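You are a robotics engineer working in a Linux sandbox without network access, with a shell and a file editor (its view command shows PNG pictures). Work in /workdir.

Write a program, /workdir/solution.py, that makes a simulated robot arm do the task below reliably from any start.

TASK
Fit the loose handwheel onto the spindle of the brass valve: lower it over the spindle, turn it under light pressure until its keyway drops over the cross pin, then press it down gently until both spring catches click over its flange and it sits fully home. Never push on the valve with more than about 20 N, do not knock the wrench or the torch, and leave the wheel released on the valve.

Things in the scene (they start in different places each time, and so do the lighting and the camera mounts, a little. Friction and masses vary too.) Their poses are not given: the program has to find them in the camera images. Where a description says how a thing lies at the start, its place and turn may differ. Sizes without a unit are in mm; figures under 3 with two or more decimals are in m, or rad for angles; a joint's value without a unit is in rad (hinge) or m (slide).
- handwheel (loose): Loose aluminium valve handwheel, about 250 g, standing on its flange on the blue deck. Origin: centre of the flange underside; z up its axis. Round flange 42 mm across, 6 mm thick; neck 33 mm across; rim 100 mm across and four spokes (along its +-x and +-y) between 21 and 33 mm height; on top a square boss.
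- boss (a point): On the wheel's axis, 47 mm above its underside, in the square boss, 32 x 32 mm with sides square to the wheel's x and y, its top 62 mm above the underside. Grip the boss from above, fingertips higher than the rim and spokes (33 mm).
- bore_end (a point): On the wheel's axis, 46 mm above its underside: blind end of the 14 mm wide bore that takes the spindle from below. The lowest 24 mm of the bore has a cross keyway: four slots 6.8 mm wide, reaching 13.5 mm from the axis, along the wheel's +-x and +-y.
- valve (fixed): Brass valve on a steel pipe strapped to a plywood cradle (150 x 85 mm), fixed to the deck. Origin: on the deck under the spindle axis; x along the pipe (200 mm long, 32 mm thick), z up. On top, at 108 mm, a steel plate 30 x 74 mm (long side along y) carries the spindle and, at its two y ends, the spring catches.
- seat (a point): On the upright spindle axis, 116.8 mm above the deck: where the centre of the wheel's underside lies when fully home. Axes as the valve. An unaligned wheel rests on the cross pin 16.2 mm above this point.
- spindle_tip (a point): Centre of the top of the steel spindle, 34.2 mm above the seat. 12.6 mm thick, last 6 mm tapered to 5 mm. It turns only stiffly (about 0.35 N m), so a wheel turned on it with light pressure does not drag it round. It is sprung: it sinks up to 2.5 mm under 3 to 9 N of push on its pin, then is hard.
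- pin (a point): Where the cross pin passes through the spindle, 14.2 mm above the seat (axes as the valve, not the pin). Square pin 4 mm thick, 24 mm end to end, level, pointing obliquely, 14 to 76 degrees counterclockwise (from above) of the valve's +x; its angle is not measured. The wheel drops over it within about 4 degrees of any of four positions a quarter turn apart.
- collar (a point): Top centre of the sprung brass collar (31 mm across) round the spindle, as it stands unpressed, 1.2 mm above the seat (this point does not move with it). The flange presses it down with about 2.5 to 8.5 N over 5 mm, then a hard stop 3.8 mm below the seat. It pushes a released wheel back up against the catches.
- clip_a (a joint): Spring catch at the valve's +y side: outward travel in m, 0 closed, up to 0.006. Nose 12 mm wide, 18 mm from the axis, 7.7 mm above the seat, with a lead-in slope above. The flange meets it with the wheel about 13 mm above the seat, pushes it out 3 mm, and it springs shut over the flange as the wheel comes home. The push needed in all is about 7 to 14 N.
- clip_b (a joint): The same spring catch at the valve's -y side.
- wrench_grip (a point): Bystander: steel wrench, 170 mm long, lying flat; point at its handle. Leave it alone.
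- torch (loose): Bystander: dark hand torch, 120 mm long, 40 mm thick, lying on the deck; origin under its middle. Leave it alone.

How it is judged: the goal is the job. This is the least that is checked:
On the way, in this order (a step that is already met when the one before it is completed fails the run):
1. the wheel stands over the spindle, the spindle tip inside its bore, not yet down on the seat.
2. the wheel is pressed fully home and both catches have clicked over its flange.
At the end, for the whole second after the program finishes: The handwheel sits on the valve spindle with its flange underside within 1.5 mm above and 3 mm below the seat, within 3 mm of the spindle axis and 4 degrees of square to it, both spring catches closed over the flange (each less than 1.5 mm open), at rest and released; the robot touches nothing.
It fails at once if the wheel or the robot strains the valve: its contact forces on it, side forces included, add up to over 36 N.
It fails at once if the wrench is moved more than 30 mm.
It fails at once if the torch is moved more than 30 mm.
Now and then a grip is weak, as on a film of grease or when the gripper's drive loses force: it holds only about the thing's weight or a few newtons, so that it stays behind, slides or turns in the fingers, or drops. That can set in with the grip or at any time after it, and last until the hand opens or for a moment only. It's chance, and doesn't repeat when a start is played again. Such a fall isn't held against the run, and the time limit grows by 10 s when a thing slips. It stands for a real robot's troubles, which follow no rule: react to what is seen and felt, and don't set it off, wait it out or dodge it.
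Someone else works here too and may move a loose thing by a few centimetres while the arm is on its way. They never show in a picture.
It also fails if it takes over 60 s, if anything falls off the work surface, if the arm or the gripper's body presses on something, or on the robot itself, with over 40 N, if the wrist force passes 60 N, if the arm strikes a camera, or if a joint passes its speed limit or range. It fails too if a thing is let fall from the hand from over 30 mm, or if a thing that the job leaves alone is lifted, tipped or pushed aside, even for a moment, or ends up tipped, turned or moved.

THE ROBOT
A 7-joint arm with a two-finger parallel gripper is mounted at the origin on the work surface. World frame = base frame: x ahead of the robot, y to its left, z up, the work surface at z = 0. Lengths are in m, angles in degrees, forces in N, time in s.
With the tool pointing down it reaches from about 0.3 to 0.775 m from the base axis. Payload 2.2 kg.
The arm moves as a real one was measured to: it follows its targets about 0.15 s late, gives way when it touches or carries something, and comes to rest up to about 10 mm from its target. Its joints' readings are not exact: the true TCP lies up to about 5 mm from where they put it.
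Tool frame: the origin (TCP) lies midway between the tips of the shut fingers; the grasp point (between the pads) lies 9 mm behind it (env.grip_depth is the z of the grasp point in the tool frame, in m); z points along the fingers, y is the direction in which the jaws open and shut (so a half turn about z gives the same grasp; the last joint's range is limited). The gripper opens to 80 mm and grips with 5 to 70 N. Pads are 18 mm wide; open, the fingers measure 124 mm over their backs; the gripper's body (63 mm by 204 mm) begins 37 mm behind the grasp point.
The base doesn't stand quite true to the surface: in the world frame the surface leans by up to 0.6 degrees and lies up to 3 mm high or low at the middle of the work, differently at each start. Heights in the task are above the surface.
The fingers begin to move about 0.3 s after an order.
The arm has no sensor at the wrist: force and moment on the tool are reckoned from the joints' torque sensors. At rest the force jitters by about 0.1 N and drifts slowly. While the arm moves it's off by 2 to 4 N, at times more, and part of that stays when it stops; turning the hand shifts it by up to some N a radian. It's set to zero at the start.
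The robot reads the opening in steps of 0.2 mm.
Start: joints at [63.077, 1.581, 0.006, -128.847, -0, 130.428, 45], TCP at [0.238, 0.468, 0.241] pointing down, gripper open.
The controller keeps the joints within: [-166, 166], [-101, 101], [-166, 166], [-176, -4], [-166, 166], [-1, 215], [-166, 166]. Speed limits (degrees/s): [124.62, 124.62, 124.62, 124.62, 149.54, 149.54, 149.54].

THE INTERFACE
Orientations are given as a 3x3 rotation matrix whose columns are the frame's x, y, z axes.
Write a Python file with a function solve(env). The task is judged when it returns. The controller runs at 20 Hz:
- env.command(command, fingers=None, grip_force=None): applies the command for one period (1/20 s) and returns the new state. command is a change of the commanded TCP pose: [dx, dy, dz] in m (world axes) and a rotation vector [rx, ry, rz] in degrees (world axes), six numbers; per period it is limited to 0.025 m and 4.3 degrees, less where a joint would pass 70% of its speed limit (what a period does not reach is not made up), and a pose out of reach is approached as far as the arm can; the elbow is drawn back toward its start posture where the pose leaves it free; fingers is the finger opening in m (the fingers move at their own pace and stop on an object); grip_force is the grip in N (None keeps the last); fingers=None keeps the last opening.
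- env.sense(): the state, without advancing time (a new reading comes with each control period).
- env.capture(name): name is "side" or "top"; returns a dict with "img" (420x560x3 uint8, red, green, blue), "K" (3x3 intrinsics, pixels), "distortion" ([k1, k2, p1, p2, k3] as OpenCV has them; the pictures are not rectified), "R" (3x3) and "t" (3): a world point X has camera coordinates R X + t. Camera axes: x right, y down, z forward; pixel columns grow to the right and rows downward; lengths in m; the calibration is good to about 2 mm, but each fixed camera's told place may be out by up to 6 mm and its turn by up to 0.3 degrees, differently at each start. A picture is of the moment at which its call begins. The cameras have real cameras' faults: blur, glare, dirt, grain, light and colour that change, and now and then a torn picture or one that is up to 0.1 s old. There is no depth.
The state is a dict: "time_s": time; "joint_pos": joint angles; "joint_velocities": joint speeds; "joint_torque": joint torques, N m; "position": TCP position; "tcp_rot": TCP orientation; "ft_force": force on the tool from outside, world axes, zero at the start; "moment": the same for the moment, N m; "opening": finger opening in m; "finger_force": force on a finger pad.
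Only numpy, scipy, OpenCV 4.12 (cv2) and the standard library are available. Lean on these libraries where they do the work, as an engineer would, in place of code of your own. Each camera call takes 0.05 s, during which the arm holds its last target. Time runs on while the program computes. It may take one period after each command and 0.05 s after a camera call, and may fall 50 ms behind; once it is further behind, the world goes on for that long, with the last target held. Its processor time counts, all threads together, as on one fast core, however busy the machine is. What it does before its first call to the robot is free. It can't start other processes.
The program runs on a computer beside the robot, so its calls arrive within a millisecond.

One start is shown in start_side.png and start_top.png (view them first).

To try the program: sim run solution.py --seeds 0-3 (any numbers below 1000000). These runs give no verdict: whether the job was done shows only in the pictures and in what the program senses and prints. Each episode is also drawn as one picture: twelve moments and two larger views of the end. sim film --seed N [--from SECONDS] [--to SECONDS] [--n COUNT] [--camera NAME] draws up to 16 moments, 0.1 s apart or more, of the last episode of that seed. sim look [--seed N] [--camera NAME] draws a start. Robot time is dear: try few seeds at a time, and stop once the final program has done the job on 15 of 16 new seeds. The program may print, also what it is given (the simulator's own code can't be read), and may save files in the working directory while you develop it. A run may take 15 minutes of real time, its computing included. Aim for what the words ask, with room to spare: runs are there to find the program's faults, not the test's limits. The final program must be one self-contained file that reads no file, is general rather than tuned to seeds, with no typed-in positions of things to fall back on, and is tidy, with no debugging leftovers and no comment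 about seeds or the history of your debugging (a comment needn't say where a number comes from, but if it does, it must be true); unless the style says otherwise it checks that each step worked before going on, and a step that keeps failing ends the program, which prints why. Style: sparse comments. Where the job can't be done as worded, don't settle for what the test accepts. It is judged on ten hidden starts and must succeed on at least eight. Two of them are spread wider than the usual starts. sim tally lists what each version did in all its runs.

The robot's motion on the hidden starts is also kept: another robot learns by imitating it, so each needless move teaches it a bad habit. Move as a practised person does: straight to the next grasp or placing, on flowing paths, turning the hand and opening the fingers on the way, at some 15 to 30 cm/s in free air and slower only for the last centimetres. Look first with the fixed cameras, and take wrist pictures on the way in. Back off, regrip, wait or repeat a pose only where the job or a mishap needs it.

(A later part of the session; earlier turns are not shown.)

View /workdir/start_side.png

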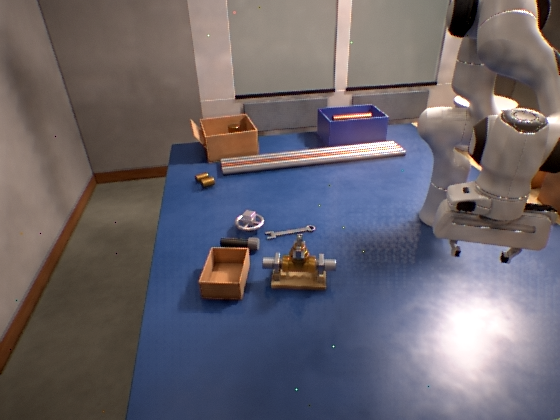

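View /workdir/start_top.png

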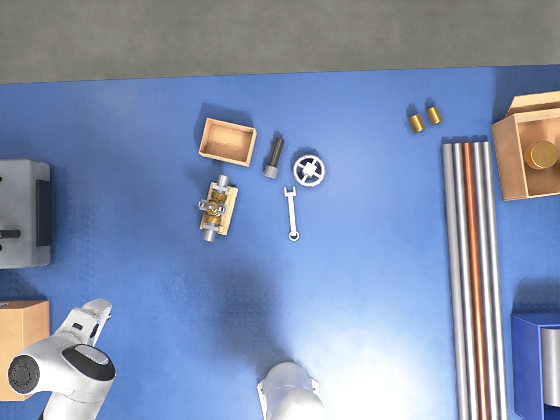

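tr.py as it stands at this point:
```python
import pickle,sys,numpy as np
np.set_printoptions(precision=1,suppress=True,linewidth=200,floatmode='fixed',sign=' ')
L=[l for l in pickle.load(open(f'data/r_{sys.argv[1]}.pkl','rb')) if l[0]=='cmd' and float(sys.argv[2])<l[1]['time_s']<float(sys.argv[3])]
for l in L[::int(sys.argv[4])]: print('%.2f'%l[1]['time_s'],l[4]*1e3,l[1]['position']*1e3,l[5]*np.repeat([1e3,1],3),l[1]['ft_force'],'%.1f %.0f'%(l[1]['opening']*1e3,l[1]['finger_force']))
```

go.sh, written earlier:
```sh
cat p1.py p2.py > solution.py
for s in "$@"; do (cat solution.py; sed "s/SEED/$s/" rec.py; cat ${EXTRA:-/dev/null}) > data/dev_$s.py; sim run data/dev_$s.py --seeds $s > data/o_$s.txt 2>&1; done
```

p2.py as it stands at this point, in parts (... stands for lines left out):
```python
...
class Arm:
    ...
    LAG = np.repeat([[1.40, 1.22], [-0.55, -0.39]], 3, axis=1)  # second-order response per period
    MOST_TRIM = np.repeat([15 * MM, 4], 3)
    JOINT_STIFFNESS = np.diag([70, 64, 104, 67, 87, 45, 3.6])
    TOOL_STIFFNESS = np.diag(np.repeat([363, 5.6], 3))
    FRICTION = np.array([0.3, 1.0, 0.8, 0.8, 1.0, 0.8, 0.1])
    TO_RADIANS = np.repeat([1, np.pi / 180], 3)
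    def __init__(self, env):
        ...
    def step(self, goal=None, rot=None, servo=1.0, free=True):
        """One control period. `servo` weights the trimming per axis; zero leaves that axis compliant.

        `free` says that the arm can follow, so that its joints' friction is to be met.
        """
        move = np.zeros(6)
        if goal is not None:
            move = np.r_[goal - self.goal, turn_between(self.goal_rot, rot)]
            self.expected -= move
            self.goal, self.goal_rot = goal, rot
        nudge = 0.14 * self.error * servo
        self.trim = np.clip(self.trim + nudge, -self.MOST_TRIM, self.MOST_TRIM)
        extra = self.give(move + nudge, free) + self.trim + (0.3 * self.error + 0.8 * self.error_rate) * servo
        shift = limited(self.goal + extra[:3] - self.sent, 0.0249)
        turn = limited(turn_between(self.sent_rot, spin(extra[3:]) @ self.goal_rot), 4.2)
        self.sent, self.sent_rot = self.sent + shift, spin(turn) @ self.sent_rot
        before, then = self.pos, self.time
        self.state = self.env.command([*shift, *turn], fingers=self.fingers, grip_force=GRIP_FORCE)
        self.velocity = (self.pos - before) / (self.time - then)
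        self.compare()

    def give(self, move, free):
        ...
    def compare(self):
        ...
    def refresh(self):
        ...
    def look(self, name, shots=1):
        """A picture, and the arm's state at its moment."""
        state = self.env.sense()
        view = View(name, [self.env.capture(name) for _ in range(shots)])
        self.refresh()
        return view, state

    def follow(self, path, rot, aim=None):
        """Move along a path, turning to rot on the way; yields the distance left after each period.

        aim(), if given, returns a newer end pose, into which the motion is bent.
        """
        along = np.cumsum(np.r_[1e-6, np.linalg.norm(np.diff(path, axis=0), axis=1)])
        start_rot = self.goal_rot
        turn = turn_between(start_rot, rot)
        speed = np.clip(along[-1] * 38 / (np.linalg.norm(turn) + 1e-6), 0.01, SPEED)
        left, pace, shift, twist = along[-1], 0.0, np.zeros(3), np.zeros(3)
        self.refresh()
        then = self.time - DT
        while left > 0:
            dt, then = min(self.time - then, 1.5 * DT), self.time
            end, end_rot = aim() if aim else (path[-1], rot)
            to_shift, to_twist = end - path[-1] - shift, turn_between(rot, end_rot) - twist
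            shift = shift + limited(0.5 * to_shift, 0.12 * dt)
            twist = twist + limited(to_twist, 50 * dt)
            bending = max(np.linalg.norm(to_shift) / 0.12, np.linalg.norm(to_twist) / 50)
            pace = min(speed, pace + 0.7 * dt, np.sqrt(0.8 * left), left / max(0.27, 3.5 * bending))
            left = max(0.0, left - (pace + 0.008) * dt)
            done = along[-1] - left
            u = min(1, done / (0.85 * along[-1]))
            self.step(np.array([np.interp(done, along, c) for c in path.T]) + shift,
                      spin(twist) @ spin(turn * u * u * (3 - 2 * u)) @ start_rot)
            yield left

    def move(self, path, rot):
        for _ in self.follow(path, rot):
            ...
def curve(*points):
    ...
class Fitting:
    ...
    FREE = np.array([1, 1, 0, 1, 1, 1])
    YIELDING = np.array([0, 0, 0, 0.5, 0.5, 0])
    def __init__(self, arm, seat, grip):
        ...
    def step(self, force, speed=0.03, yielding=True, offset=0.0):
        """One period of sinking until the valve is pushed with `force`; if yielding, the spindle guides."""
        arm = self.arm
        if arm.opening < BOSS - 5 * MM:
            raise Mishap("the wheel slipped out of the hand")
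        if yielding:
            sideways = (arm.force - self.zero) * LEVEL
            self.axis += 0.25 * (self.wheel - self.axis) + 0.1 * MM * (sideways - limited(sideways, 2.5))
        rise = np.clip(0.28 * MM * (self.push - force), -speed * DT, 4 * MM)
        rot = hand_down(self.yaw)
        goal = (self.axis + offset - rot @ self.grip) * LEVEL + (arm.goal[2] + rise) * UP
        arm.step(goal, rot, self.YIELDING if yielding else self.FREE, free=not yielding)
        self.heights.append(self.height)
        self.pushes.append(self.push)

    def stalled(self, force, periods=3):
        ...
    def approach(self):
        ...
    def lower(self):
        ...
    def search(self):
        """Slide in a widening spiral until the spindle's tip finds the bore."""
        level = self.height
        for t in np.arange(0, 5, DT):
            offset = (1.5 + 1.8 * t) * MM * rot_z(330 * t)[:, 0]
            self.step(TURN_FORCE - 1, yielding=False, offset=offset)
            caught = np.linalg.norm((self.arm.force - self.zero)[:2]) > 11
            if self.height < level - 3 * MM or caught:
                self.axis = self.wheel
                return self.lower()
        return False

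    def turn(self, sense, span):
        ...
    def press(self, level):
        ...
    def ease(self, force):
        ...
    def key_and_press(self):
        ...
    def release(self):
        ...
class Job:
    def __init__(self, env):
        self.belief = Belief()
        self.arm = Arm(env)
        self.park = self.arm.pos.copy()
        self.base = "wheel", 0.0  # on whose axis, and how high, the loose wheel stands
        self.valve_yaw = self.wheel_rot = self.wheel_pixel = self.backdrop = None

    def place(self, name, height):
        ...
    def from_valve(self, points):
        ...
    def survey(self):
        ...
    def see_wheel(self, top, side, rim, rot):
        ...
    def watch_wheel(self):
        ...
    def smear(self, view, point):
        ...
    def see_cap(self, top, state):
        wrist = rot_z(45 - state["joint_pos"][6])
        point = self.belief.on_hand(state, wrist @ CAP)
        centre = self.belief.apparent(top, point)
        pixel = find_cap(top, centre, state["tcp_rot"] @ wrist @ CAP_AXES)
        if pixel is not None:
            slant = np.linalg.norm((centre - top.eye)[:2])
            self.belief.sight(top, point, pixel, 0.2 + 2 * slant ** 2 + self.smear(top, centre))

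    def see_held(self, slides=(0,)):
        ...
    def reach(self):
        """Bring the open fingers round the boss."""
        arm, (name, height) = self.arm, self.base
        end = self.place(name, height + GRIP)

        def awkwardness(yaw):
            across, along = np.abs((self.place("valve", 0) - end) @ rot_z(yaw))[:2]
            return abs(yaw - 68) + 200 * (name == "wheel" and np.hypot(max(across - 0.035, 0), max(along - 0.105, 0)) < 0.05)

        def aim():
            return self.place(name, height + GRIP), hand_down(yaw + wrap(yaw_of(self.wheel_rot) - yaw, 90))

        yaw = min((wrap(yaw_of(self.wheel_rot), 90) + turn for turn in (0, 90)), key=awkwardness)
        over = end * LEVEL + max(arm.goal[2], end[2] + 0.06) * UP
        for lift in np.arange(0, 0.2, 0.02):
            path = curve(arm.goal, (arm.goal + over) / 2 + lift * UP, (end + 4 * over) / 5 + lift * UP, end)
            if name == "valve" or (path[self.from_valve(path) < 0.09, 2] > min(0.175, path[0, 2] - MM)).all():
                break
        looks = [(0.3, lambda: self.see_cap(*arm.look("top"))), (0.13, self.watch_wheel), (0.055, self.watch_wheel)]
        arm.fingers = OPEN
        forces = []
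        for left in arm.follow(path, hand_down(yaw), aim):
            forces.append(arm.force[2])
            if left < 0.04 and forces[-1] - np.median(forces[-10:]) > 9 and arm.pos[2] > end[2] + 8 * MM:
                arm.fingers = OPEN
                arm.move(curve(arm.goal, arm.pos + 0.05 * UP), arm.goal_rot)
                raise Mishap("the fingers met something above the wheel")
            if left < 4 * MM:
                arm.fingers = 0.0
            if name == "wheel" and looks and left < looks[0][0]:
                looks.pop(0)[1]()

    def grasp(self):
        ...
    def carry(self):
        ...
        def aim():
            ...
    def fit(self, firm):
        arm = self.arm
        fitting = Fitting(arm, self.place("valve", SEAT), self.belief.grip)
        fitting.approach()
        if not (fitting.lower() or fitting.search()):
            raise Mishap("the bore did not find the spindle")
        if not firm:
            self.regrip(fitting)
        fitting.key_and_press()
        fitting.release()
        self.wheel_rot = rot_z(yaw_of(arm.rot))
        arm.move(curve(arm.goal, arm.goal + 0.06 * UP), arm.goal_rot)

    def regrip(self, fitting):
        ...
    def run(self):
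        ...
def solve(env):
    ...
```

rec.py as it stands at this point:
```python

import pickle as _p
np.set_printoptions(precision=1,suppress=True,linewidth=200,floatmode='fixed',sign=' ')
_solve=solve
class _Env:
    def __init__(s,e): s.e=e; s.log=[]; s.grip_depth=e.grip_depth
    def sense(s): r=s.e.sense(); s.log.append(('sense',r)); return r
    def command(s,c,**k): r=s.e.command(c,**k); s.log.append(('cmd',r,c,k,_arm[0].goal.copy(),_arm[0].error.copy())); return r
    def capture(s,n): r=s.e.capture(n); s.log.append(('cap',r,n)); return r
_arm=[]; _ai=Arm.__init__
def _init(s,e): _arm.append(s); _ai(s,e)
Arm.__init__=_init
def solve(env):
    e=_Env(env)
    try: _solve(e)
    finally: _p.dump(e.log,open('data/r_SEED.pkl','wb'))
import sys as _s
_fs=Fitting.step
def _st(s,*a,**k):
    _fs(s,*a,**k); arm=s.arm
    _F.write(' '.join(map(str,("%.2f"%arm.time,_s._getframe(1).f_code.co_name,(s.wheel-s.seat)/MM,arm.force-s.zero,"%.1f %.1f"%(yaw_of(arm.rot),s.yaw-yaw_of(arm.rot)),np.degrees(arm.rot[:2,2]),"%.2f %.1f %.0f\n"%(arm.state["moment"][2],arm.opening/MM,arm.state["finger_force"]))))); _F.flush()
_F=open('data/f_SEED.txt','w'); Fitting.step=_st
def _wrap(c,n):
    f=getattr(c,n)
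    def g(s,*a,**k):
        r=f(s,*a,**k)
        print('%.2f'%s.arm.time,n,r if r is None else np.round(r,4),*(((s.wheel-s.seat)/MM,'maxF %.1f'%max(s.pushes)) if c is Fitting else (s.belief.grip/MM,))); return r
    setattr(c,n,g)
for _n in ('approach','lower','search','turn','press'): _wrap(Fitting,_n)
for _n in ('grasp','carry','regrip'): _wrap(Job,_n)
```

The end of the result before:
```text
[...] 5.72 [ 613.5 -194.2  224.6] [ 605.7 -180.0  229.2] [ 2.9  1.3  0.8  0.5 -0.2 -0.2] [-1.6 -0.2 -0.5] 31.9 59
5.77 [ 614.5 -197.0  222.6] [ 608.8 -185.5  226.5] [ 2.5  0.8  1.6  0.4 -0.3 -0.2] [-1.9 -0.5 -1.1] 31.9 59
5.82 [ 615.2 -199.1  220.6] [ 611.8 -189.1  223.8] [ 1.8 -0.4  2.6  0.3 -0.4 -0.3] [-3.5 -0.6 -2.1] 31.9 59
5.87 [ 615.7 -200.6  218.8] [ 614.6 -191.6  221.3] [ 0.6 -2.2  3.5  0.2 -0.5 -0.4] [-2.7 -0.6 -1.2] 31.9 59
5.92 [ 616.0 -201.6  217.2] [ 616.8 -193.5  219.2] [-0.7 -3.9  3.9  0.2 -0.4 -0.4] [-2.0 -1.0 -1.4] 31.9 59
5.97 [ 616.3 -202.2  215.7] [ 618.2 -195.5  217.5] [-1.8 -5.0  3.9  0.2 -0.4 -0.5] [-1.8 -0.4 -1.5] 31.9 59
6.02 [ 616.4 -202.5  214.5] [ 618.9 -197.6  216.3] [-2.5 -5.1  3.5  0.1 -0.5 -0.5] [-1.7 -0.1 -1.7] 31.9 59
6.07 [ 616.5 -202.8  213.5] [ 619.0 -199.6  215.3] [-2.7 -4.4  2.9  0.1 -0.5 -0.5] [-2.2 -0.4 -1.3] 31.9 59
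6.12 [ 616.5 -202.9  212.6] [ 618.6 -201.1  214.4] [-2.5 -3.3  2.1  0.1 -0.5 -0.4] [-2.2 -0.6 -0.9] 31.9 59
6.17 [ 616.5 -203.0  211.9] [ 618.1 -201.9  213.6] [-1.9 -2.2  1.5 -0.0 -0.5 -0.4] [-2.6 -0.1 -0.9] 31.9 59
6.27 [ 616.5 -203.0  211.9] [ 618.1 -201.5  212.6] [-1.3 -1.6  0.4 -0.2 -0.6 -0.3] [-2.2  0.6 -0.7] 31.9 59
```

```bash
cd /workdir; sed -i 's/np.round(r,4)/round(float(r),4)/' rec.py; python3 - <<'E'
s=open('p2.py').read()
s=s.replace("(0.3 * self.error + 0.8 * self.error_rate)","(0.1 * self.error + 0.5 * self.error_rate)")
s=s.replace("def follow(self, path, rot, aim=None):","def follow(self, path, rot, aim=None, looks=()):")
s=s.replace('''into which the motion is bent.
''','''into which the motion is bent.
        looks are pairs of a distance from the end and a function that takes a picture there.
''')
s=s.replace('''        self.refresh()
        then = self.time - DT
''','''        looks = [look for look in looks if look[0] < left]
        self.refresh()
        then = self.time - DT
''')
s=s.replace('''            end, end_rot = aim() if aim''','''            look = looks.pop(0)[1] if looks and left < looks[0][0] else None
            if look:
                dt += DT / 2  # the target stands still during the picture
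            end, end_rot = aim() if aim''')
s=s.replace('''            yield left
''','''            if look:
                look()
            yield left
''')
s=s.replace('''        looks = [(0.3, lambda: self.see_cap(*arm.look("top"))), (0.13, self.watch_wheel), (0.055, self.watch_wheel)]
''','''        looks = [(0.115, self.watch_wheel), (0.055, self.watch_wheel)] if name == "wheel" else []
        if not self.cap_seen:
            looks.append((0.03, lambda: self.see_cap(*arm.look("top"))))
''').replace("hand_down(yaw), aim):","hand_down(yaw), aim, looks):").replace('''            if name == "wheel" and looks and left < looks[0][0]:
                looks.pop(0)[1]()
''','').replace("            self.belief.sight(top, point, pixel, 0.2 + 2","            self.cap_seen |= self.belief.sight(top, point, pixel, 0.2 + 2").replace("        self.valve_yaw = self.wheel_rot =","        self.cap_seen = False\n        self.valve_yaw = self.wheel_rot =")
open('p2.py','w').write(s)
E
bash go.sh 15 3; cat data/o_15.txt data/o_3.txt; python3 tr.py 15 1.8 4 2; head -60 data/f_15.txt; python3 tr.py 15 0 70 1 | tail -32
```

```text
seed 15: ran (12.64 s, 0.24 s of it while the program computed)
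  peaks (forces smoothed over 0.04 s; joint_speed as a share of its limit): {'wrist_N': 6.33, 'joint_speed': 0.4}
  printed:
    3.62 grasp None [-0.2 -0.0 40.6]
    6.22 carry 1.0 [ 0.1 -0.0 40.4]
    7.19 approach None [  1.1   0.2  37.7] maxF 0.9
    7.84 lower 0.0 [-0.4  0.5 31.1] maxF 6.7
    11.34 lower 0.0 [-4.5 -6.6 25.2] maxF 6.8
    11.34 search 0.0 [-4.5 -6.6 25.2] maxF 6.8
    Stopped: the bore did not find the spindle
seed 15 drawn, picture: /workdir/pics/film_39_15.png
1 run
seed 3: ran (15.17 s, 0.22 s of it while the program computed)
  peaks (forces smoothed over 0.04 s; joint_speed as a share of its limit): {'wrist_N': 19.02, 'joint_speed': 0.41}; upsets: ['handwheel was moved 25 mm at 2.4 s']
  printed:
    4.53 grasp None [-0.3 -0.0 40.4]
    6.73 carry 1.0 [ 1.5 -0.0 40.5]
    7.37 approach None [-0.4  0.3 37.9] maxF 0.7
    8.42 lower 1.0 [  0.1   0.4  16.4] maxF 5.0
    11.37 turn 0.0154 [ 3.5 -1.0 13.5] maxF 7.3
    12.47 press 1.0 [ 4.1 -0.7 -2.2] maxF 16.3
    The wheel is home and released.
seed 3 drawn, picture: /workdir/pics/film_40_3.png
1 run
1.82 [ 433.5  225.9  183.1] [ 405.3  250.7  201.6] [ 5.5  3.2 -1.4 -0.3  0.3 -0.2] [ 0.3  0.4  3.3] 66.1 0
1.93 [ 447.6  208.5  168.5] [ 420.5  231.5  190.1] [ 5.5  3.7 -0.6 -0.0  0.4 -0.3] [-1.9 -0.8  1.8] 66.1 0
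2.02 [ 460.4  192.7  151.2] [ 436.3  214.8  178.2] [ 5.0  3.1 -1.0 -0.1  0.4 -0.2] [-1.6 -0.3  2.1] 66.1 0
2.12 [ 473.8  176.2  125.3] [ 450.9  199.8  163.4] [ 3.7  1.4 -2.6 -0.1  0.4 -0.2] [-0.8  0.0  2.5] 66.1 0
2.27 [ 482.8  165.1   96.6] [ 468.3  178.6  132.5] [ 3.1  0.1 -2.1 -0.1  0.2 -0.1] [-0.3 -2.0  1.4] 66.1 0
2.38 [ 486.7  160.2   73.5] [ 476.7  168.9  109.9] [ 3.1  0.4 -0.9  0.2 -0.0 -0.1] [ 0.7 -0.5  0.3] 66.1 0
2.52 [ 487.9  158.6   59.6] [ 483.8  163.6   76.0] [ 3.1 -2.5  1.5  0.3 -0.1 -0.3] [-0.2 -2.5  0.3] 66.1 0
2.62 [ 488.3  158.2   52.9] [ 486.9  162.9   60.3] [ 2.5 -4.4  3.8  0.5 -0.2 -0.4] [-0.4 -0.8 -2.3] 66.1 0
2.73 [ 488.4  158.0   48.4] [ 489.5  162.1   51.7] [ 0.5 -5.0  3.9  0.4 -0.1 -0.4] [-0.4 -0.5  0.0] 66.1 0
2.83 [ 488.5  157.9   45.4] [ 490.9  160.9   48.1] [-1.5 -4.1  2.1  0.2 -0.1 -0.3] [-0.0 -1.3  0.4] 66.1 0
2.92 [ 488.5  157.9   43.4] [ 491.3  159.9   46.6] [-2.4 -2.7 -0.2  0.0 -0.0 -0.2] [ 0.2 -1.3  0.7] 66.1 0
3.02 [ 488.5  157.9   42.1] [ 491.1  159.6   45.4] [-2.7 -1.9 -1.6 -0.1 -0.0 -0.1] [ 0.3 -1.3  1.6] 66.1 0
3.12 [ 488.5  157.9   41.7] [ 490.3  159.5   43.6] [-2.4 -1.7 -1.7 -0.2 -0.1 -0.1] [ 0.5 -1.0  0.9] 66.1 0
3.23 [ 488.5  157.9   41.7] [ 488.9  159.0   41.7] [-1.1 -1.3 -0.7 -0.2 -0.1 -0.1] [ 0.8 -0.9 -0.0] 59.8 0
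3.33 [ 488.5  157.9   41.7] [ 488.4  158.7   41.1] [-0.0 -0.9  0.3 -0.2 -0.1 -0.1] [ 0.6 -0.7 -0.2] 50.3 0
3.48 [ 488.5  157.9   41.7] [ 488.9  158.2   41.0] [-0.2 -0.6  0.5 -0.3  0.0  0.1] [ 0.7 -1.0  0.4] 35.4 0
3.58 [ 488.5  157.9   41.7] [ 489.1  158.1   41.0] [-0.5 -0.1  0.6 -0.4  0.0  0.1] [-1.0 -1.7  4.0] 31.9 59
3.73 [ 488.5  157.7   47.7] [ 489.3  158.2   41.1] [-0.7 -0.3  0.7 -0.5  0.1  0.2] [-0.6 -1.1  0.8] 31.9 59
3.83 [ 489.0  156.3   60.7] [ 490.3  158.2   42.8] [-1.1 -0.3  1.6 -0.5  0.1  0.2] [-0.8 -0.6 -2.6] 31.9 59
3.92 [ 490.8  151.4   80.0] [ 493.6  159.2   50.1] [-3.2 -1.2  3.1 -0.4  0.6  0.1] [-0.1  0.2 -3.2] 31.9 59
6.34 approach [  2.5   2.8  55.5] [ 0.2 -0.1 -0.4] 72.0 -0.3 [-0.6  0.5] 0.31 31.9 59
6.39 approach [  2.6   3.0  55.5] [ 0.4  0.1  0.0] 72.0 -0.3 [-0.6  0.5] 0.29 31.9 59
6.44 approach [  2.3   3.1  55.2] [ 0.4  0.3  0.3] 72.0 -0.3 [-0.6  0.5] 0.30 31.9 59
6.49 approach [  1.4   3.2  54.1] [ 0.6  0.6  0.5] 71.9 -0.2 [-0.7  0.6] 0.20 31.9 59
6.54 approach [  0.3   3.0  52.1] [ 0.3 -0.3  0.3] 71.9 -0.2 [-0.8  0.6] 0.24 31.9 59
6.59 approach [-0.7  2.7 49.5] [ 0.3 -0.3  0.3] 71.8 -0.1 [-0.8  0.7] 0.22 31.9 59
6.64 approach [-1.2  2.3 46.4] [-0.6 -0.1 -0.4] 71.8 -0.1 [-0.7  0.7] 0.30 31.9 59
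6.69 approach [-1.3  2.0 43.4] [-0.5  0.0 -0.4] 71.7 -0.0 [-0.6  0.7] 0.28 31.9 59
6.74 approach [-1.2  1.9 40.7] [ 0.2 -0.0 -0.8] 71.7 -0.0 [-0.5  0.6] 0.18 31.9 59
6.79 approach [-0.8  1.8 38.9] [ 0.1  0.7 -0.7] 71.7 -0.0 [-0.4  0.6] 0.18 31.9 59
6.84 approach [-0.3  1.8 38.2] [ 0.2  1.0 -0.3] 71.7 -0.0 [-0.3  0.6] 0.18 31.9 59
6.89 approach [  0.2   1.7  38.2] [ 0.2  0.7  0.8] 71.7 -0.0 [-0.2  0.6] 0.19 31.9 59
6.94 approach [  0.8   1.4  38.3] [ 0.4  0.7  0.7] 71.7 -0.1 [-0.0  0.5] 0.16 31.9 59
6.99 approach [  1.1   1.0  38.4] [ 0.4  0.4  0.7] 71.8 -0.1 [ 0.0  0.5] 0.14 31.9 59
7.04 approach [  1.2   0.7  38.4] [ 0.6  0.1  0.9] 71.8 -0.1 [ 0.1  0.4] 0.13 31.9 59
7.09 approach [  1.3   0.4  38.3] [ 0.6 -0.0  0.5] 71.8 -0.1 [ 0.1  0.4] 0.09 31.9 59
7.14 approach [  1.2   0.2  38.1] [ 0.3 -0.4  0.2] 71.8 -0.1 [ 0.1  0.3] 0.13 31.9 59
7.19 approach [  1.1   0.2  37.7] [ 0.5 -0.5  0.3] 71.8 -0.1 [ 0.1  0.3] 0.11 31.9 59
7.24 lower [  1.0   0.1  37.2] [ 0.5 -0.6  0.2] 71.8 -0.1 [ 0.1  0.2] 0.10 31.9 59
7.29 lower [  0.8   0.2  36.7] [ 0.5 -0.7  0.3] 71.8 -0.1 [ 0.1  0.2] 0.12 31.9 59
7.34 lower [  0.6   0.2  36.1] [-0.0 -0.5  0.3] 71.7 -0.1 [ 0.1  0.1] 0.18 31.9 59
7.39 lower [  0.1   0.3  35.2] [ 0.1 -0.9  0.5] 71.7 -0.0 [ 0.0  0.1] 0.18 31.9 59
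7.44 lower [-0.4  0.5 34.0] [-0.2 -0.4  0.0] 71.7 -0.0 [ 0.0  0.1] 0.19 31.9 59
7.49 lower [-0.6  0.5 33.0] [-0.2 -0.5  3.0] 71.7 -0.0 [ 0.1  0.0] 0.17 31.9 59
7.54 lower [-0.5  0.4 32.6] [-0.7 -0.3  4.2] 71.7 -0.0 [ 0.1  0.0] 0.19 31.9 59
7.59 lower [-0.4  0.5 32.3] [-0.7 -0.1  4.7] 71.7 -0.0 [ 0.1 -0.0] 0.18 31.9 59
7.64 lower [-0.5  0.5 32.0] [-0.7  0.0  5.2] 71.7 -0.0 [ 0.2 -0.0] 0.18 31.9 59
7.69 lower [-0.5  0.5 31.7] [-0.8  0.0  5.8] 71.7 -0.0 [ 0.2 -0.0] 0.19 31.9 59
7.74 lower [-0.5  0.5 31.5] [-1.1 -0.0  6.1] 71.7 -0.0 [ 0.2 -0.0] 0.22 31.9 59
7.79 lower [-0.4  0.5 31.3] [-1.2  0.0  6.4] 71.7 -0.0 [ 0.2 -0.1] 0.21 31.9 59
7.84 lower [-0.4  0.5 31.1] [-1.1  0.0  6.7] 71.7 -0.0 [ 0.2 -0.1] 0.21 31.9 59
7.89 search [-0.4  0.5 31.1] [-1.0  0.0  6.7] 71.7 -0.0 [ 0.2 -0.1] 0.19 31.9 59
7.94 search [-0.4  0.6 31.0] [-1.3 -0.1  6.8] 71.7 -0.0 [ 0.2 -0.1] 0.19 31.9 59
7.99 search [-0.2  0.6 31.1] [-1.9 -0.2  6.3] 71.7 -0.0 [ 0.2 -0.1] 0.21 31.9 59
8.04 search [  0.4   0.6  31.5] [ 1.6 -2.1  2.7] 71.7 -0.0 [ 0.3 -0.1] 0.27 31.9 59
8.09 search [  1.0   0.9  31.6] [ 1.1 -1.2  2.0] 71.7 -0.0 [ 0.4 -0.1] 0.22 31.9 59
8.14 search [  1.1   1.3  31.4] [ 1.3 -1.6  2.2] 71.7 -0.1 [ 0.3 -0.1] 0.20 31.9 59
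8.19 search [  1.1   1.4  31.3] [ 1.4 -1.7  2.7] 71.8 -0.1 [ 0.3 -0.1] 0.20 31.9 59
8.24 search [  1.0   1.4  31.2] [ 1.7 -1.5  3.0] 71.7 -0.1 [ 0.3 -0.1] 0.20 31.9 59
8.29 search [  0.9   1.3  30.9] [ 2.3 -1.3  3.7] 71.7 -0.0 [ 0.3 -0.1] 0.19 31.9 59
8.34 search [  0.8   1.4  30.6] [ 2.9 -1.5  3.8] 71.7 -0.0 [ 0.3 -0.1] 0.19 31.9 59
8.39 search [  0.8   1.3  30.5] [ 2.8 -1.3  4.3] 71.7 -0.0 [ 0.3 -0.1] 0.20 31.9 59
8.44 search [  0.8   1.2  30.3] [ 2.9 -1.1  4.4] 71.7 -0.0 [ 0.3 -0.1] 0.22 31.9 59
8.49 search [  0.7   1.0  30.2] [ 3.4 -0.7  4.7] 71.7 -0.0 [ 0.3 -0.1] 0.18 31.9 59
8.54 search [  0.6   0.9  30.0] [ 3.6 -0.6  4.8] 71.7 -0.0 [ 0.3 -0.0] 0.18 31.9 59
8.59 search [  0.6   0.7  30.0] [ 4.0 -0.2  4.9] 71.7 0.0 [ 0.3 -0.0] 0.18 31.9 59
8.64 search [  0.5   0.5  30.0] [ 4.1 -0.2  4.8] 71.7 0.0 [ 0.3  0.0] 0.20 31.9 59
8.69 search [  0.3   0.1  29.9] [ 3.9 -0.0  4.8] 71.7 0.0 [ 0.3  0.0] 0.20 31.9 59
8.74 search [ 0.2 -0.2 29.9] [ 4.0 -0.1  4.8] 71.7 0.0 [ 0.3  0.0] 0.18 31.9 59
8.79 search [ 0.3 -0.6 29.8] [ 3.1  0.1  5.2] 71.7 0.0 [ 0.3  0.0] 0.17 31.9 59
8.84 search [ 0.4 -0.9 29.6] [ 2.0  0.6  5.6] 71.7 0.0 [ 0.3  0.0] 0.18 31.9 59
8.89 search [ 0.5 -0.9 29.3] [ 1.1  0.7  6.1] 71.7 0.0 [ 0.3  0.0] 0.17 31.9 59
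8.94 search [ 0.7 -0.9 29.1] [ 0.2  0.5  6.2] 71.7 0.0 [ 0.3  0.0] 0.17 31.9 59
8.99 search [ 0.8 -0.8 29.1] [-0.3  0.1  6.5] 71.7 -0.0 [ 0.3 -0.0] 0.15 31.9 59
9.04 search [ 0.9 -0.7 29.1] [-0.9 -0.1  6.5] 71.7 -0.0 [ 0.3 -0.1] 0.17 31.9 59
9.09 search [ 0.9 -0.6 29.2] [-1.0 -0.5  6.3] 71.7 -0.0 [ 0.3 -0.1] 0.16 31.9 59
9.14 search [ 1.0 -0.4 29.3] [-1.0 -1.2  5.9] 71.7 -0.0 [ 0.2 -0.2] 0.17 31.9 59
9.19 search [ 1.0 -0.3 29.4] [-0.8 -1.6  6.0] 71.7 -0.0 [ 0.2 -0.2] 0.13 31.9 59
9.24 search [ 1.0 -0.2 29.4] [-0.7 -2.0  5.9] 71.7 -0.0 [ 0.1 -0.3] 0.15 31.9 59
9.29 search [ 1.0 -0.1 29.4] [-0.5 -2.3  5.9] 71.7 -0.0 [ 0.1 -0.3] 0.14 31.9 59
9.79 [ 614.9 -208.6  179.8] [ 615.7 -204.8  186.8] [-4.8 -0.1 -6.0  0.1  0.2  0.2] [ 1.6  0.7  3.9] 31.9 59
9.84 [ 616.4 -208.5  179.5] [ 615.6 -205.1  186.7] [-4.3 -1.2 -6.1  0.0  0.2  0.2] [ 1.3  1.1  4.0] 31.9 59
9.89 [ 617.8 -208.1  179.3] [ 615.5 -205.4  186.7] [-3.4 -2.0 -6.3  0.0  0.2  0.2] [ 1.4  1.0  3.8] 31.9 59
9.94 [ 619.0 -207.2  179.0] [ 615.5 -205.6  186.7] [-2.3 -2.5 -6.5 -0.0  0.2  0.2] [ 1.3  0.8  3.7] 31.9 59
9.99 [ 619.9 -206.1  178.7] [ 615.5 -205.6  186.7] [-1.0 -2.8 -6.8 -0.0  0.2  0.2] [ 0.5  0.6  4.2] 31.9 59
10.04 [ 620.5 -204.6  178.5] [ 615.7 -205.4  186.5] [ 0.3 -2.9 -7.0 -0.0  0.2  0.2] [-0.4  0.3  4.6] 31.9 59
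10.09 [ 620.6 -203.1  178.5] [ 615.9 -205.2  186.3] [ 1.5 -2.7 -7.2 -0.0  0.2  0.2] [-0.9  0.1  5.3] 31.9 59
10.14 [ 620.3 -201.5  178.6] [ 616.0 -205.0  186.2] [ 2.6 -2.2 -7.3 -0.0  0.2  0.1] [-1.7 -0.3  5.5] 31.9 59
10.19 [ 619.6 -200.1  178.8] [ 616.2 -204.7  186.1] [ 3.4 -1.4 -7.4 -0.0  0.1  0.0] [-1.4 -0.6  5.5] 31.9 59
10.24 [ 618.4 -198.9  179.0] [ 616.3 -204.3  186.1] [ 4.0 -0.4 -7.4 -0.0  0.0 -0.0] [-1.4 -1.0  5.8] 31.9 59
10.29 [ 617.0 -198.1  179.3] [ 616.6 -203.5  186.1] [ 4.1  0.6 -7.5  0.0 -0.0 -0.1] [-1.4 -1.1  5.3] 31.9 59
10.34 [ 615.4 -197.7  179.4] [ 616.9 -202.5  186.1] [ 3.7  1.4 -7.5  0.0 -0.0 -0.2] [-1.1 -1.2  5.3] 31.9 59
10.39 [ 613.6 -197.9  179.6] [ 617.1 -201.7  186.0] [ 2.9  1.8 -7.3  0.0 -0.0 -0.2] [-1.6 -1.7  5.1] 31.9 59
10.44 [ 612.0 -198.5  179.7] [ 617.1 -201.7  186.1] [ 1.6  2.3 -7.2  0.0 -0.0 -0.2] [-1.3 -1.5  4.8] 31.9 59
10.49 [ 610.6 -199.5  179.7] [ 617.0 -201.8  186.1] [ 0.3  3.2 -7.0  0.1 -0.1 -0.2] [-0.3 -1.3  4.9] 31.9 59
10.54 [ 609.5 -201.0  179.7] [ 616.8 -201.8  186.2] [-1.1  3.8 -6.8  0.2 -0.1 -0.2] [ 1.2 -1.4  4.5] 31.9 59
10.59 [ 608.9 -202.7  179.6] [ 616.5 -202.0  186.4] [-2.5  3.8 -6.7  0.1 -0.1 -0.2] [ 3.1 -1.0  4.0] 31.9 59
10.64 [ 608.8 -204.5  179.4] [ 616.2 -202.3  186.7] [-3.8  3.6 -6.8  0.1 -0.1 -0.2] [ 4.0 -0.3  3.5] 31.9 59
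10.69 [ 609.2 -206.3  179.0] [ 616.0 -202.6  186.8] [-5.0  3.0 -7.1  0.2 -0.1 -0.1] [ 4.6  0.2  3.1] 31.9 59
10.74 [ 610.2 -208.0  178.5] [ 615.7 -203.1  186.8] [-5.9  2.1 -7.2  0.2 -0.0 -0.1] [ 4.6  0.7  3.4] 31.9 59
10.79 [ 611.5 -209.3  178.1] [ 615.4 -204.0  186.6] [-6.4  1.0 -7.2  0.1  0.0 -0.0] [ 4.5  1.2  3.4] 31.9 59
10.84 [ 613.3 -210.2  177.7] [ 615.0 -205.2  186.5] [-6.4  0.1 -7.3  0.1  0.1  0.0] [ 3.9  1.1  3.4] 31.9 59
10.89 [ 615.2 -210.6  177.4] [ 614.5 -206.7  186.5] [-5.8 -0.4 -7.5  0.1  0.1  0.1] [ 2.6  0.1  2.9] 31.9 59
10.94 [ 617.2 -210.4  176.8] [ 613.5 -208.5  186.0] [-4.6 -0.6 -7.8  0.1  0.1  0.2] [-0.4 -0.5  2.0] 31.9 59
10.99 [ 619.1 -209.6  176.0] [ 612.3 -210.2  184.6] [-2.4 -0.1 -7.7  0.1  0.0  0.2] [-1.1 -1.0  1.7] 31.9 59
11.04 [ 612.2 -210.2  174.6] [ 611.7 -210.9  183.2] [ 0.4  0.5 -6.8  0.0 -0.1  0.3] [-0.5 -1.4  3.2] 31.9 59
11.09 [ 612.1 -210.4  173.6] [ 611.8 -210.5  182.5] [ 2.8  0.7 -5.9 -0.0 -0.2  0.4] [-0.7 -2.3  4.4] 31.9 59
11.14 [ 612.0 -210.5  172.9] [ 611.6 -210.5  182.2] [ 3.3 -0.0 -5.8 -0.0 -0.3  0.3] [ 0.2 -2.5  5.2] 31.9 59
11.19 [ 611.9 -210.6  172.5] [ 611.5 -210.8  182.2] [ 3.4 -0.2 -6.4 -0.1 -0.3  0.3] [ 0.9 -1.7  5.2] 31.9 59
11.24 [ 611.8 -210.7  172.0] [ 611.4 -210.8  182.1] [ 3.1  0.1 -7.2 -0.1 -0.3  0.4] [ 1.2 -1.8  5.3] 31.9 59
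11.29 [ 611.7 -210.8  171.6] [ 611.4 -210.7  182.1] [ 2.4  0.1 -8.1 -0.1 -0.3  0.4] [ 1.2 -2.1  5.4] 31.9 59
11.34 [ 611.7 -210.8  171.2] [ 611.3 -210.7  182.0] [ 1.8  0.0 -8.8 -0.1 -0.3  0.4] [ 1.7 -2.3  5.5] 31.9 59
```

```bash
cd /workdir; python3 - <<'E'
s=open('p2.py').read()
s=s.replace("0.1 * MM * (sideways - limited(sideways, 2.5))","0.12 * MM * (sideways - limited(sideways, 2))")
s=s.replace('''        for t in np.arange(0, 5, DT):
            offset = (1.5 + 1.8 * t) * MM * rot_z(330 * t)[:, 0]
''','''        for t in np.arange(0, 3.5, DT):
            offset = (2 + 3.5 * t) * MM * rot_z(330 * t)[:, 0]
''').replace("level - 3 * MM or caught","level - 3.5 * MM or caught")
s=s.replace("if not (fitting.lower() or fitting.search()):","if not (fitting.lower() or any(fitting.search() for _ in range(3))):")
open('p2.py','w').write(s)
E
cp data/r_3.pkl data/cal/; bash go.sh 15 4 6 8 12 14 16 17; for s in 15 4 6 8 12 14 16 17; do grep -v -E "printed|1 run|drawn" data/o_$s.txt; cp data/r_$s.pkl data/cal/; done; grep -E "search|lower" data/f_15.txt; python3 tr.py 3 0 70 2 | tail -22
```

```text
seed 15: ran (14.35 s, 0.25 s of it while the program computed)
  peaks (forces smoothed over 0.04 s; joint_speed as a share of its limit): {'wrist_N': 12.48, 'joint_speed': 0.4}
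    3.63 grasp None [-0.0 -0.0 40.6]
    6.23 carry 1.0 [ 0.2 -0.1 40.4]
    7.20 approach None [  1.1   0.1  37.7] maxF 0.8
    7.85 lower 0.0 [-0.4  0.5 31.1] maxF 6.7
    9.90 lower 1.0 [-3.3 -7.4 13.3] maxF 6.8
    9.90 search 1.0 [-3.3 -7.4 13.3] maxF 6.8
    10.60 turn 0.013 [-3.5 -7.5 11.3] maxF 7.8
    11.65 press 1.0 [-3.2 -7.0 -4.9] maxF 12.8
    The wheel is home and released.
seed 4: ran (13.24 s, 0.24 s of it while the program computed)
  peaks (forces smoothed over 0.04 s; joint_speed as a share of its limit): {'wrist_N': 13.77, 'joint_speed': 0.54}
    3.47 grasp None [-2.7 -0.0 40.5]
    6.27 carry 1.0 [-3.3 -0.0 40.8]
    6.84 approach None [-0.6  0.2 37.7] maxF 1.2
    7.79 lower 1.0 [ 1.3 -0.8 15.8] maxF 3.3
    9.49 turn 0.0148 [ 3.7 -1.7 13.9] maxF 7.6
    10.54 press 1.0 [ 3.1 -1.3 -3.0] maxF 16.2
    The wheel is home and released.
seed 6: ran (13.91 s, 0.21 s of it while the program computed)
  peaks (forces smoothed over 0.04 s; joint_speed as a share of its limit): {'wrist_N': 15.22, 'joint_speed': 0.36}
    3.64 grasp None [ 0.4 -0.1 40.6]
    6.04 carry 1.0 [ 0.4 -0.1 40.2]
    6.66 approach None [-0.1 -0.0 37.0] maxF 0.6
    7.56 lower 1.0 [-0.0 -0.4 14.8] maxF 6.3
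    10.16 turn 0.0144 [ 1.2 -1.1 12.7] maxF 6.9
    11.21 press 1.0 [ 1.1 -0.8 -4.2] maxF 17.5
    The wheel is home and released.
seed 8: ran (13.79 s, 0.19 s of it while the program computed)
  peaks (forces smoothed over 0.04 s; joint_speed as a share of its limit): {'wrist_N': 12.4, 'joint_speed': 0.62}; upsets: ['handwheel was moved 16 mm at 2.0 s']
    3.62 grasp None [ 1.5 -0.0 40.9]
    6.33 carry 1.0 [ 1.5 -0.0 40.9]
    6.94 approach None [  0.0   0.4  37.9] maxF 0.4
    8.04 lower 1.0 [-0.2 -3.1 15.4] maxF 6.9
    9.99 turn 0.0146 [-1.0 -3.5 13.0] maxF 7.1
    11.09 press 1.0 [-0.9 -2.7 -3.7] maxF 17.3
    The wheel is home and released.
seed 12: ran (13.82 s, 0.23 s of it while the program computed)
  peaks (forces smoothed over 0.04 s; joint_speed as a share of its limit): {'wrist_N': 14.41, 'joint_speed': 0.33}
    4.69 grasp None [-0.7 -0.0 40.7]
    7.19 carry 1.0 [-0.1 -0.1 40.0]
    7.83 approach None [ 0.5 -1.0 37.5] maxF 0.7
    8.82 lower 1.0 [-0.1 -0.3 13.8] maxF 4.3
    9.93 turn 0.0132 [ 0.7 -0.9 12.4] maxF 7.8
    11.12 press 1.0 [ 1.1 -0.6 -5.2] maxF 14.3
    The wheel is home and released.
seed 14: ran (15.64 s, 0.24 s of it while the program computed)
  peaks (forces smoothed over 0.04 s; joint_speed as a share of its limit): {'wrist_N': 9.76, 'joint_speed': 0.37}
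    5.16 grasp None [-1.3  0.0 40.6]
    8.21 carry 1.0 [-1.2 -0.0 40.0]
    9.34 approach None [ 1.1 -0.5 36.5] maxF 1.0
    10.34 lower 1.0 [-0.2  0.4 15.3] maxF 5.4
    11.99 turn 0.0142 [  1.4   0.7  13.3] maxF 6.8
    12.94 press 1.0 [ 1.9  0.4 -3.7] maxF 15.4
    The wheel is home and released.
seed 16: ran (13.55 s, 0.2 s of it while the program computed)
  peaks (forces smoothed over 0.04 s; joint_speed as a share of its limit): {'wrist_N': 13.02, 'joint_speed': 0.41}; upsets: ['handwheel was moved 20 mm at 2.9 s']
    4.88 grasp None [  2.4   0.0  41.1]
    7.03 carry 1.0 [  1.8   0.0  40.9]
    7.65 approach None [ 0.3 -0.7 36.8] maxF 0.4
    8.60 lower 1.0 [ 0.8 -1.7 13.9] maxF 4.3
    9.80 turn 0.0131 [ 1.2 -2.2 11.2] maxF 7.2
    10.85 press 1.0 [ 1.1 -2.1 -5.3] maxF 14.5
    The wheel is home and released.
seed 17: ran (15.67 s, 0.22 s of it while the program computed)
  peaks (forces smoothed over 0.04 s; joint_speed as a share of its limit): {'wrist_N': 11.75, 'joint_speed': 0.38}
    3.74 grasp None [-0.1 -0.0 40.8]
    6.34 carry 1.0 [-0.4 -0.0 40.3]
    7.27 approach None [  0.4   0.2  37.9] maxF 0.7
    7.92 lower 0.0 [  0.0   0.5  28.4] maxF 7.4
    10.42 lower 0.0 [ 1.1 -0.5 26.0] maxF 7.6
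    10.42 search 0.0 [ 1.1 -0.5 26.0] maxF 7.6
    12.92 lower 0.0 [ 3.2 -3.9 26.4] maxF 7.6
    12.92 search 0.0 [ 3.2 -3.9 26.4] maxF 7.6
    14.37 lower 0.0 [ 2.4 -3.9 25.1] maxF 7.6
    14.37 search 0.0 [ 2.4 -3.9 25.1] maxF 7.6
    Stopped: the bore did not find the spindle
7.25 lower [  1.0   0.1  37.2] [ 0.5 -0.7  0.2] 71.8 -0.1 [ 0.1  0.2] 0.10 31.9 59
7.30 lower [  0.8   0.1  36.8] [ 0.2 -0.7  0.1] 71.8 -0.1 [ 0.1  0.2] 0.14 31.9 59
7.35 lower [  0.6   0.2  36.1] [ 0.1 -0.3  0.2] 71.7 -0.1 [ 0.1  0.1] 0.15 31.9 59
7.40 lower [  0.1   0.3  35.2] [-0.1 -0.8  0.3] 71.7 -0.0 [ 0.0  0.1] 0.20 31.9 59
7.45 lower [-0.4  0.5 34.0] [-0.2 -0.4  0.1] 71.7 -0.0 [ 0.0  0.1] 0.17 31.9 59
7.50 lower [-0.6  0.5 33.0] [-0.4 -0.4  2.8] 71.7 -0.0 [ 0.1  0.0] 0.18 31.9 59
7.55 lower [-0.5  0.4 32.5] [-0.8 -0.1  4.2] 71.7 -0.0 [ 0.1  0.0] 0.18 31.9 59
7.60 lower [-0.4  0.4 32.3] [-0.7 -0.1  4.6] 71.7 -0.0 [ 0.1 -0.0] 0.17 31.9 59
7.65 lower [-0.5  0.5 32.0] [-0.7  0.0  5.2] 71.7 -0.0 [ 0.2 -0.0] 0.18 31.9 59
7.70 lower [-0.5  0.5 31.7] [-0.9  0.1  5.7] 71.7 -0.0 [ 0.2 -0.0] 0.19 31.9 59
7.75 lower [-0.4  0.5 31.4] [-1.1  0.2  5.9] 71.7 -0.0 [ 0.2 -0.0] 0.21 31.9 59
7.80 lower [-0.4  0.5 31.2] [-1.3  0.1  6.3] 71.7 -0.0 [ 0.2 -0.1] 0.21 31.9 59
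7.85 lower [-0.4  0.5 31.1] [-1.1 -0.0  6.7] 71.7 -0.0 [ 0.2 -0.1] 0.19 31.9 59
7.90 search [-0.4  0.5 31.0] [-1.2  0.0  6.7] 71.7 -0.0 [ 0.2 -0.1] 0.19 31.9 59
7.95 search [-0.4  0.6 30.9] [-1.3 -0.2  6.8] 71.7 -0.0 [ 0.2 -0.1] 0.19 31.9 59
8.00 search [-0.2  0.6 31.1] [ 0.3 -0.5  2.6] 71.7 -0.0 [ 0.3 -0.1] 0.26 31.9 59
8.05 search [  0.9   0.7  31.4] [ 0.1 -0.9  2.2] 71.7 -0.0 [ 0.4 -0.1] 0.25 31.9 59
8.10 search [  1.1   1.1  31.1] [ 0.2 -1.5  2.7] 71.7 -0.0 [ 0.4 -0.1] 0.21 31.9 59
8.15 search [  1.1   1.4  30.7] [ 0.4 -1.8  3.4] 71.7 -0.1 [ 0.3 -0.1] 0.23 31.9 59
8.20 search [  1.1   1.5  30.5] [ 0.9 -1.9  3.8] 71.7 -0.1 [ 0.3 -0.2] 0.20 31.9 59
8.25 search [  1.0   1.5  30.5] [ 0.9 -2.0  4.1] 71.7 -0.0 [ 0.3 -0.2] 0.20 31.9 59
8.30 search [  1.0   1.5  30.4] [ 1.3 -1.9  4.3] 71.7 -0.0 [ 0.2 -0.2] 0.20 31.9 59
8.35 search [  0.9   1.4  30.3] [ 1.6 -1.7  4.4] 71.7 -0.0 [ 0.2 -0.2] 0.20 31.9 59
8.40 search [  0.9   1.3  30.2] [ 1.6 -1.5  4.6] 71.7 -0.0 [ 0.3 -0.2] 0.21 31.9 59
8.45 search [  0.8   1.2  30.0] [ 1.9 -1.2  4.8] 71.7 0.0 [ 0.3 -0.1] 0.21 31.9 59
8.50 search [  0.8   1.0  29.8] [ 2.3 -0.5  5.3] 71.7 0.0 [ 0.3 -0.1] 0.19 31.9 59
8.55 search [  0.7   0.8  29.7] [ 2.7 -0.3  5.5] 71.7 0.0 [ 0.3 -0.1] 0.20 31.9 59
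8.60 search [  0.6   0.6  29.7] [ 3.1  0.4  5.5] 71.6 0.1 [ 0.3 -0.0] 0.17 31.9 59
8.65 search [  0.4   0.2  29.6] [ 3.0  0.3  5.5] 71.6 0.1 [ 0.3 -0.0] 0.20 31.9 59
8.70 search [ 0.2 -0.4 29.6] [ 2.7  0.4  5.0] 71.6 0.1 [ 0.3 -0.0] 0.22 31.9 59
8.75 search [ 0.1 -1.2 29.7] [ 2.1  0.5  4.8] 71.6 0.1 [ 0.3 -0.0] 0.20 31.9 59
8.80 search [-0.1 -1.9 29.7] [ 2.1  0.2  5.0] 71.5 0.1 [ 0.3 -0.0] 0.15 31.9 59
8.85 search [-0.3 -2.5 29.6] [ 1.5  0.2  4.5] 71.5 0.2 [ 0.3 -0.0] 0.17 31.9 59
8.90 search [-0.5 -3.3 29.4] [ 0.2 -1.0  3.5] 71.6 0.1 [ 0.3 -0.1] 0.16 31.9 59
8.95 search [-0.8 -4.1 28.7] [-0.6 -2.1  2.4] 71.6 0.1 [ 0.2 -0.2] 0.17 31.9 59
9.00 search [-0.8 -4.7 27.7] [-1.0 -2.6  3.4] 71.6 0.1 [ 0.1 -0.2] 0.12 31.9 59
9.05 search [-0.6 -4.7 26.8] [-2.8 -3.1  4.9] 71.7 0.0 [ 0.1 -0.2] 0.18 31.9 59
9.10 lower [-0.4 -4.3 26.2] [-3.5 -4.3  5.7] 71.7 -0.0 [-0.0 -0.3] 0.17 31.9 59
9.15 lower [-0.5 -4.3 26.1] [-3.0 -3.5  5.9] 71.8 -0.1 [-0.1 -0.4] 0.16 31.9 59
9.20 lower [-0.8 -5.3 26.1] [-1.3 -1.4  6.0] 71.8 -0.1 [-0.1 -0.5] 0.14 31.9 59
9.25 lower [-1.2 -6.4 26.0] [ 0.0 -0.2  5.0] 71.7 0.0 [-0.1 -0.5] 0.12 31.9 59
9.30 lower [-1.7 -6.7 25.5] [ 0.2 -1.3  1.0] 71.6 0.1 [-0.2 -0.4] 0.15 31.9 59
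9.35 lower [-2.4 -6.8 23.9] [ 0.5 -1.3 -0.0] 71.6 0.1 [-0.3 -0.3] 0.15 31.9 59
9.40 lower [-3.0 -6.9 22.1] [ 0.9 -2.2  0.3] 71.5 0.2 [-0.5 -0.2] 0.22 31.9 59
9.45 lower [-3.6 -7.1 20.5] [ 3.5 -2.2  1.4] 71.5 0.2 [-0.6 -0.2] 0.24 31.9 59
9.50 lower [-3.5 -7.0 19.6] [ 3.9 -2.3  1.6] 71.5 0.2 [-0.6 -0.1] 0.19 31.9 59
9.55 lower [-3.5 -7.0 19.0] [ 4.0 -2.1  1.4] 71.5 0.2 [-0.6 -0.1] 0.14 31.9 59
9.60 lower [-3.5 -7.1 18.3] [ 3.9 -1.6  1.3] 71.5 0.2 [-0.6 -0.1] 0.15 31.9 59
9.65 lower [-3.5 -7.2 17.4] [ 3.5 -1.3  1.3] 71.5 0.2 [-0.6 -0.0] 0.23 31.9 59
9.70 lower [-3.4 -7.2 16.2] [ 3.2 -1.4  0.6] 71.4 0.2 [-0.6 -0.0] 0.25 31.9 59
9.75 lower [-3.4 -7.2 14.8] [ 2.3 -1.5  2.9] 71.4 0.3 [-0.6  0.0] 0.31 31.9 59
9.80 lower [-3.3 -7.3 13.7] [ 1.7 -1.2  4.8] 71.4 0.3 [-0.6  0.0] 0.33 31.9 59
9.85 lower [-3.3 -7.4 13.4] [ 1.1 -0.8  5.8] 71.4 0.3 [-0.6  0.1] 0.33 31.9 59
9.90 lower [-3.3 -7.4 13.3] [ 0.8 -0.7  6.1] 71.4 0.3 [-0.6  0.1] 0.33 31.9 59
11.77 [ 523.4  135.2  153.8] [ 523.4  134.9  160.1] [ 0.3  0.1 -2.5  0.2 -0.5 -0.3] [-0.1  2.5 -5.4] 31.7 60
11.87 [ 523.3  135.1  151.2] [ 523.6  135.0  157.8] [ 0.1  0.0 -1.9  0.2 -0.5 -0.2] [-1.6  1.9  0.3] 31.7 60
11.97 [ 523.3  135.1  148.6] [ 523.7  135.0  157.7] [-0.2  0.1 -3.9  0.2 -0.5 -0.1] [-1.8  1.9  0.6] 31.7 60
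12.07 [ 523.3  135.1  146.0] [ 523.7  135.1  157.3] [-0.3  0.1 -6.5  0.2 -0.5 -0.1] [-2.3  1.5  1.5] 31.7 60
12.17 [ 523.3  135.0  143.4] [ 523.8  135.1  155.9] [-0.5  0.0 -8.2  0.2 -0.5 -0.1] [-2.4  1.5  2.7] 31.7 60
12.27 [ 523.3  135.1  140.8] [ 524.1  135.2  155.4] [-0.7 -0.1 -9.4  0.2 -0.5 -0.1] [-4.3  0.8  7.7] 31.7 60
12.37 [ 523.3  135.2  138.2] [ 524.1  135.3  155.3] [ -0.7  -0.1 -10.0   0.2  -0.4  -0.1] [-4.9  0.3 10.0] 31.7 60
12.47 [ 523.2  135.2  136.4] [ 524.2  135.3  155.1] [ -0.6  -0.1 -10.0   0.2  -0.4  -0.1] [-6.1 -0.2 13.5] 31.7 60
12.57 [ 523.8  135.3  148.4] [ 524.2  135.4  155.1] [ -0.6  -0.1 -10.0   0.2  -0.3  -0.1] [-6.6 -0.6 15.1] 31.7 60
12.67 [ 524.1  135.3  152.7] [ 524.3  135.5  155.4] [ -0.6  -0.2 -10.0   0.1  -0.2  -0.1] [-4.4 -1.2  6.6] 31.7 60
12.77 [ 524.1  135.3  154.3] [ 524.3  135.6  155.5] [-0.6 -0.3 -9.9  0.0 -0.0 -0.1] [-3.8 -1.6  4.2] 31.7 60
12.87 [ 524.2  135.3  154.8] [ 524.1  135.9  155.2] [-0.2 -0.5 -4.6 -0.0  0.0 -0.1] [-0.9 -1.3 -3.4] 38.0 0
12.97 [ 524.2  135.3  157.1] [ 524.1  135.9  155.1] [ 0.1 -0.5 -1.1 -0.0  0.0 -0.1] [-0.8 -1.5 -3.6] 47.5 0
13.07 [ 524.2  135.3  166.7] [ 524.2  135.9  155.3] [ 0.1 -0.5  0.6 -0.0  0.0 -0.1] [-1.2 -1.2 -3.9] 57.4 0
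13.17 [ 524.2  135.3  182.0] [ 526.3  136.5  158.5] [-0.8 -0.8  3.0 -0.1  0.2 -0.1] [-1.3 -1.1 -4.4] 64.6 0
13.27 [ 524.2  135.3  193.8] [ 529.1  137.5  169.6] [-3.6 -1.7  4.4 -0.1  0.3 -0.1] [-0.9 -1.9 -4.5] 65.9 0
13.37 [ 524.2  135.3  201.7] [ 529.9  138.1  186.5] [-5.8 -2.6  1.6 -0.2  0.3 -0.0] [ 1.4 -1.1 -3.6] 66.1 0
13.47 [ 524.2  135.3  206.9] [ 527.6  137.3  200.9] [-4.8 -2.5 -2.9 -0.3  0.3  0.0] [-0.1 -1.4 -1.4] 66.1 0
13.57 [ 524.2  135.3  210.3] [ 525.4  136.1  208.9] [-2.2 -1.4 -4.7 -0.3  0.1  0.0] [ 0.6 -0.5 -1.8] 66.1 0
13.67 [ 524.2  135.3  212.6] [ 524.2  135.3  211.0] [-0.5 -0.3 -3.1 -0.2 -0.1  0.1] [ 1.2 -0.5 -2.4] 66.1 0
13.77 [ 524.2  135.3  214.1] [ 523.7  135.0  210.9] [ 0.3  0.2  0.3 -0.1 -0.2  0.1] [ 0.7 -0.7 -2.6] 66.1 0
13.87 [ 524.2  135.3  215.0] [ 523.6  134.8  211.3] [ 0.5  0.4  2.4 -0.0 -0.3  0.1] [ 1.0 -0.6 -2.9] 66.1 0
```

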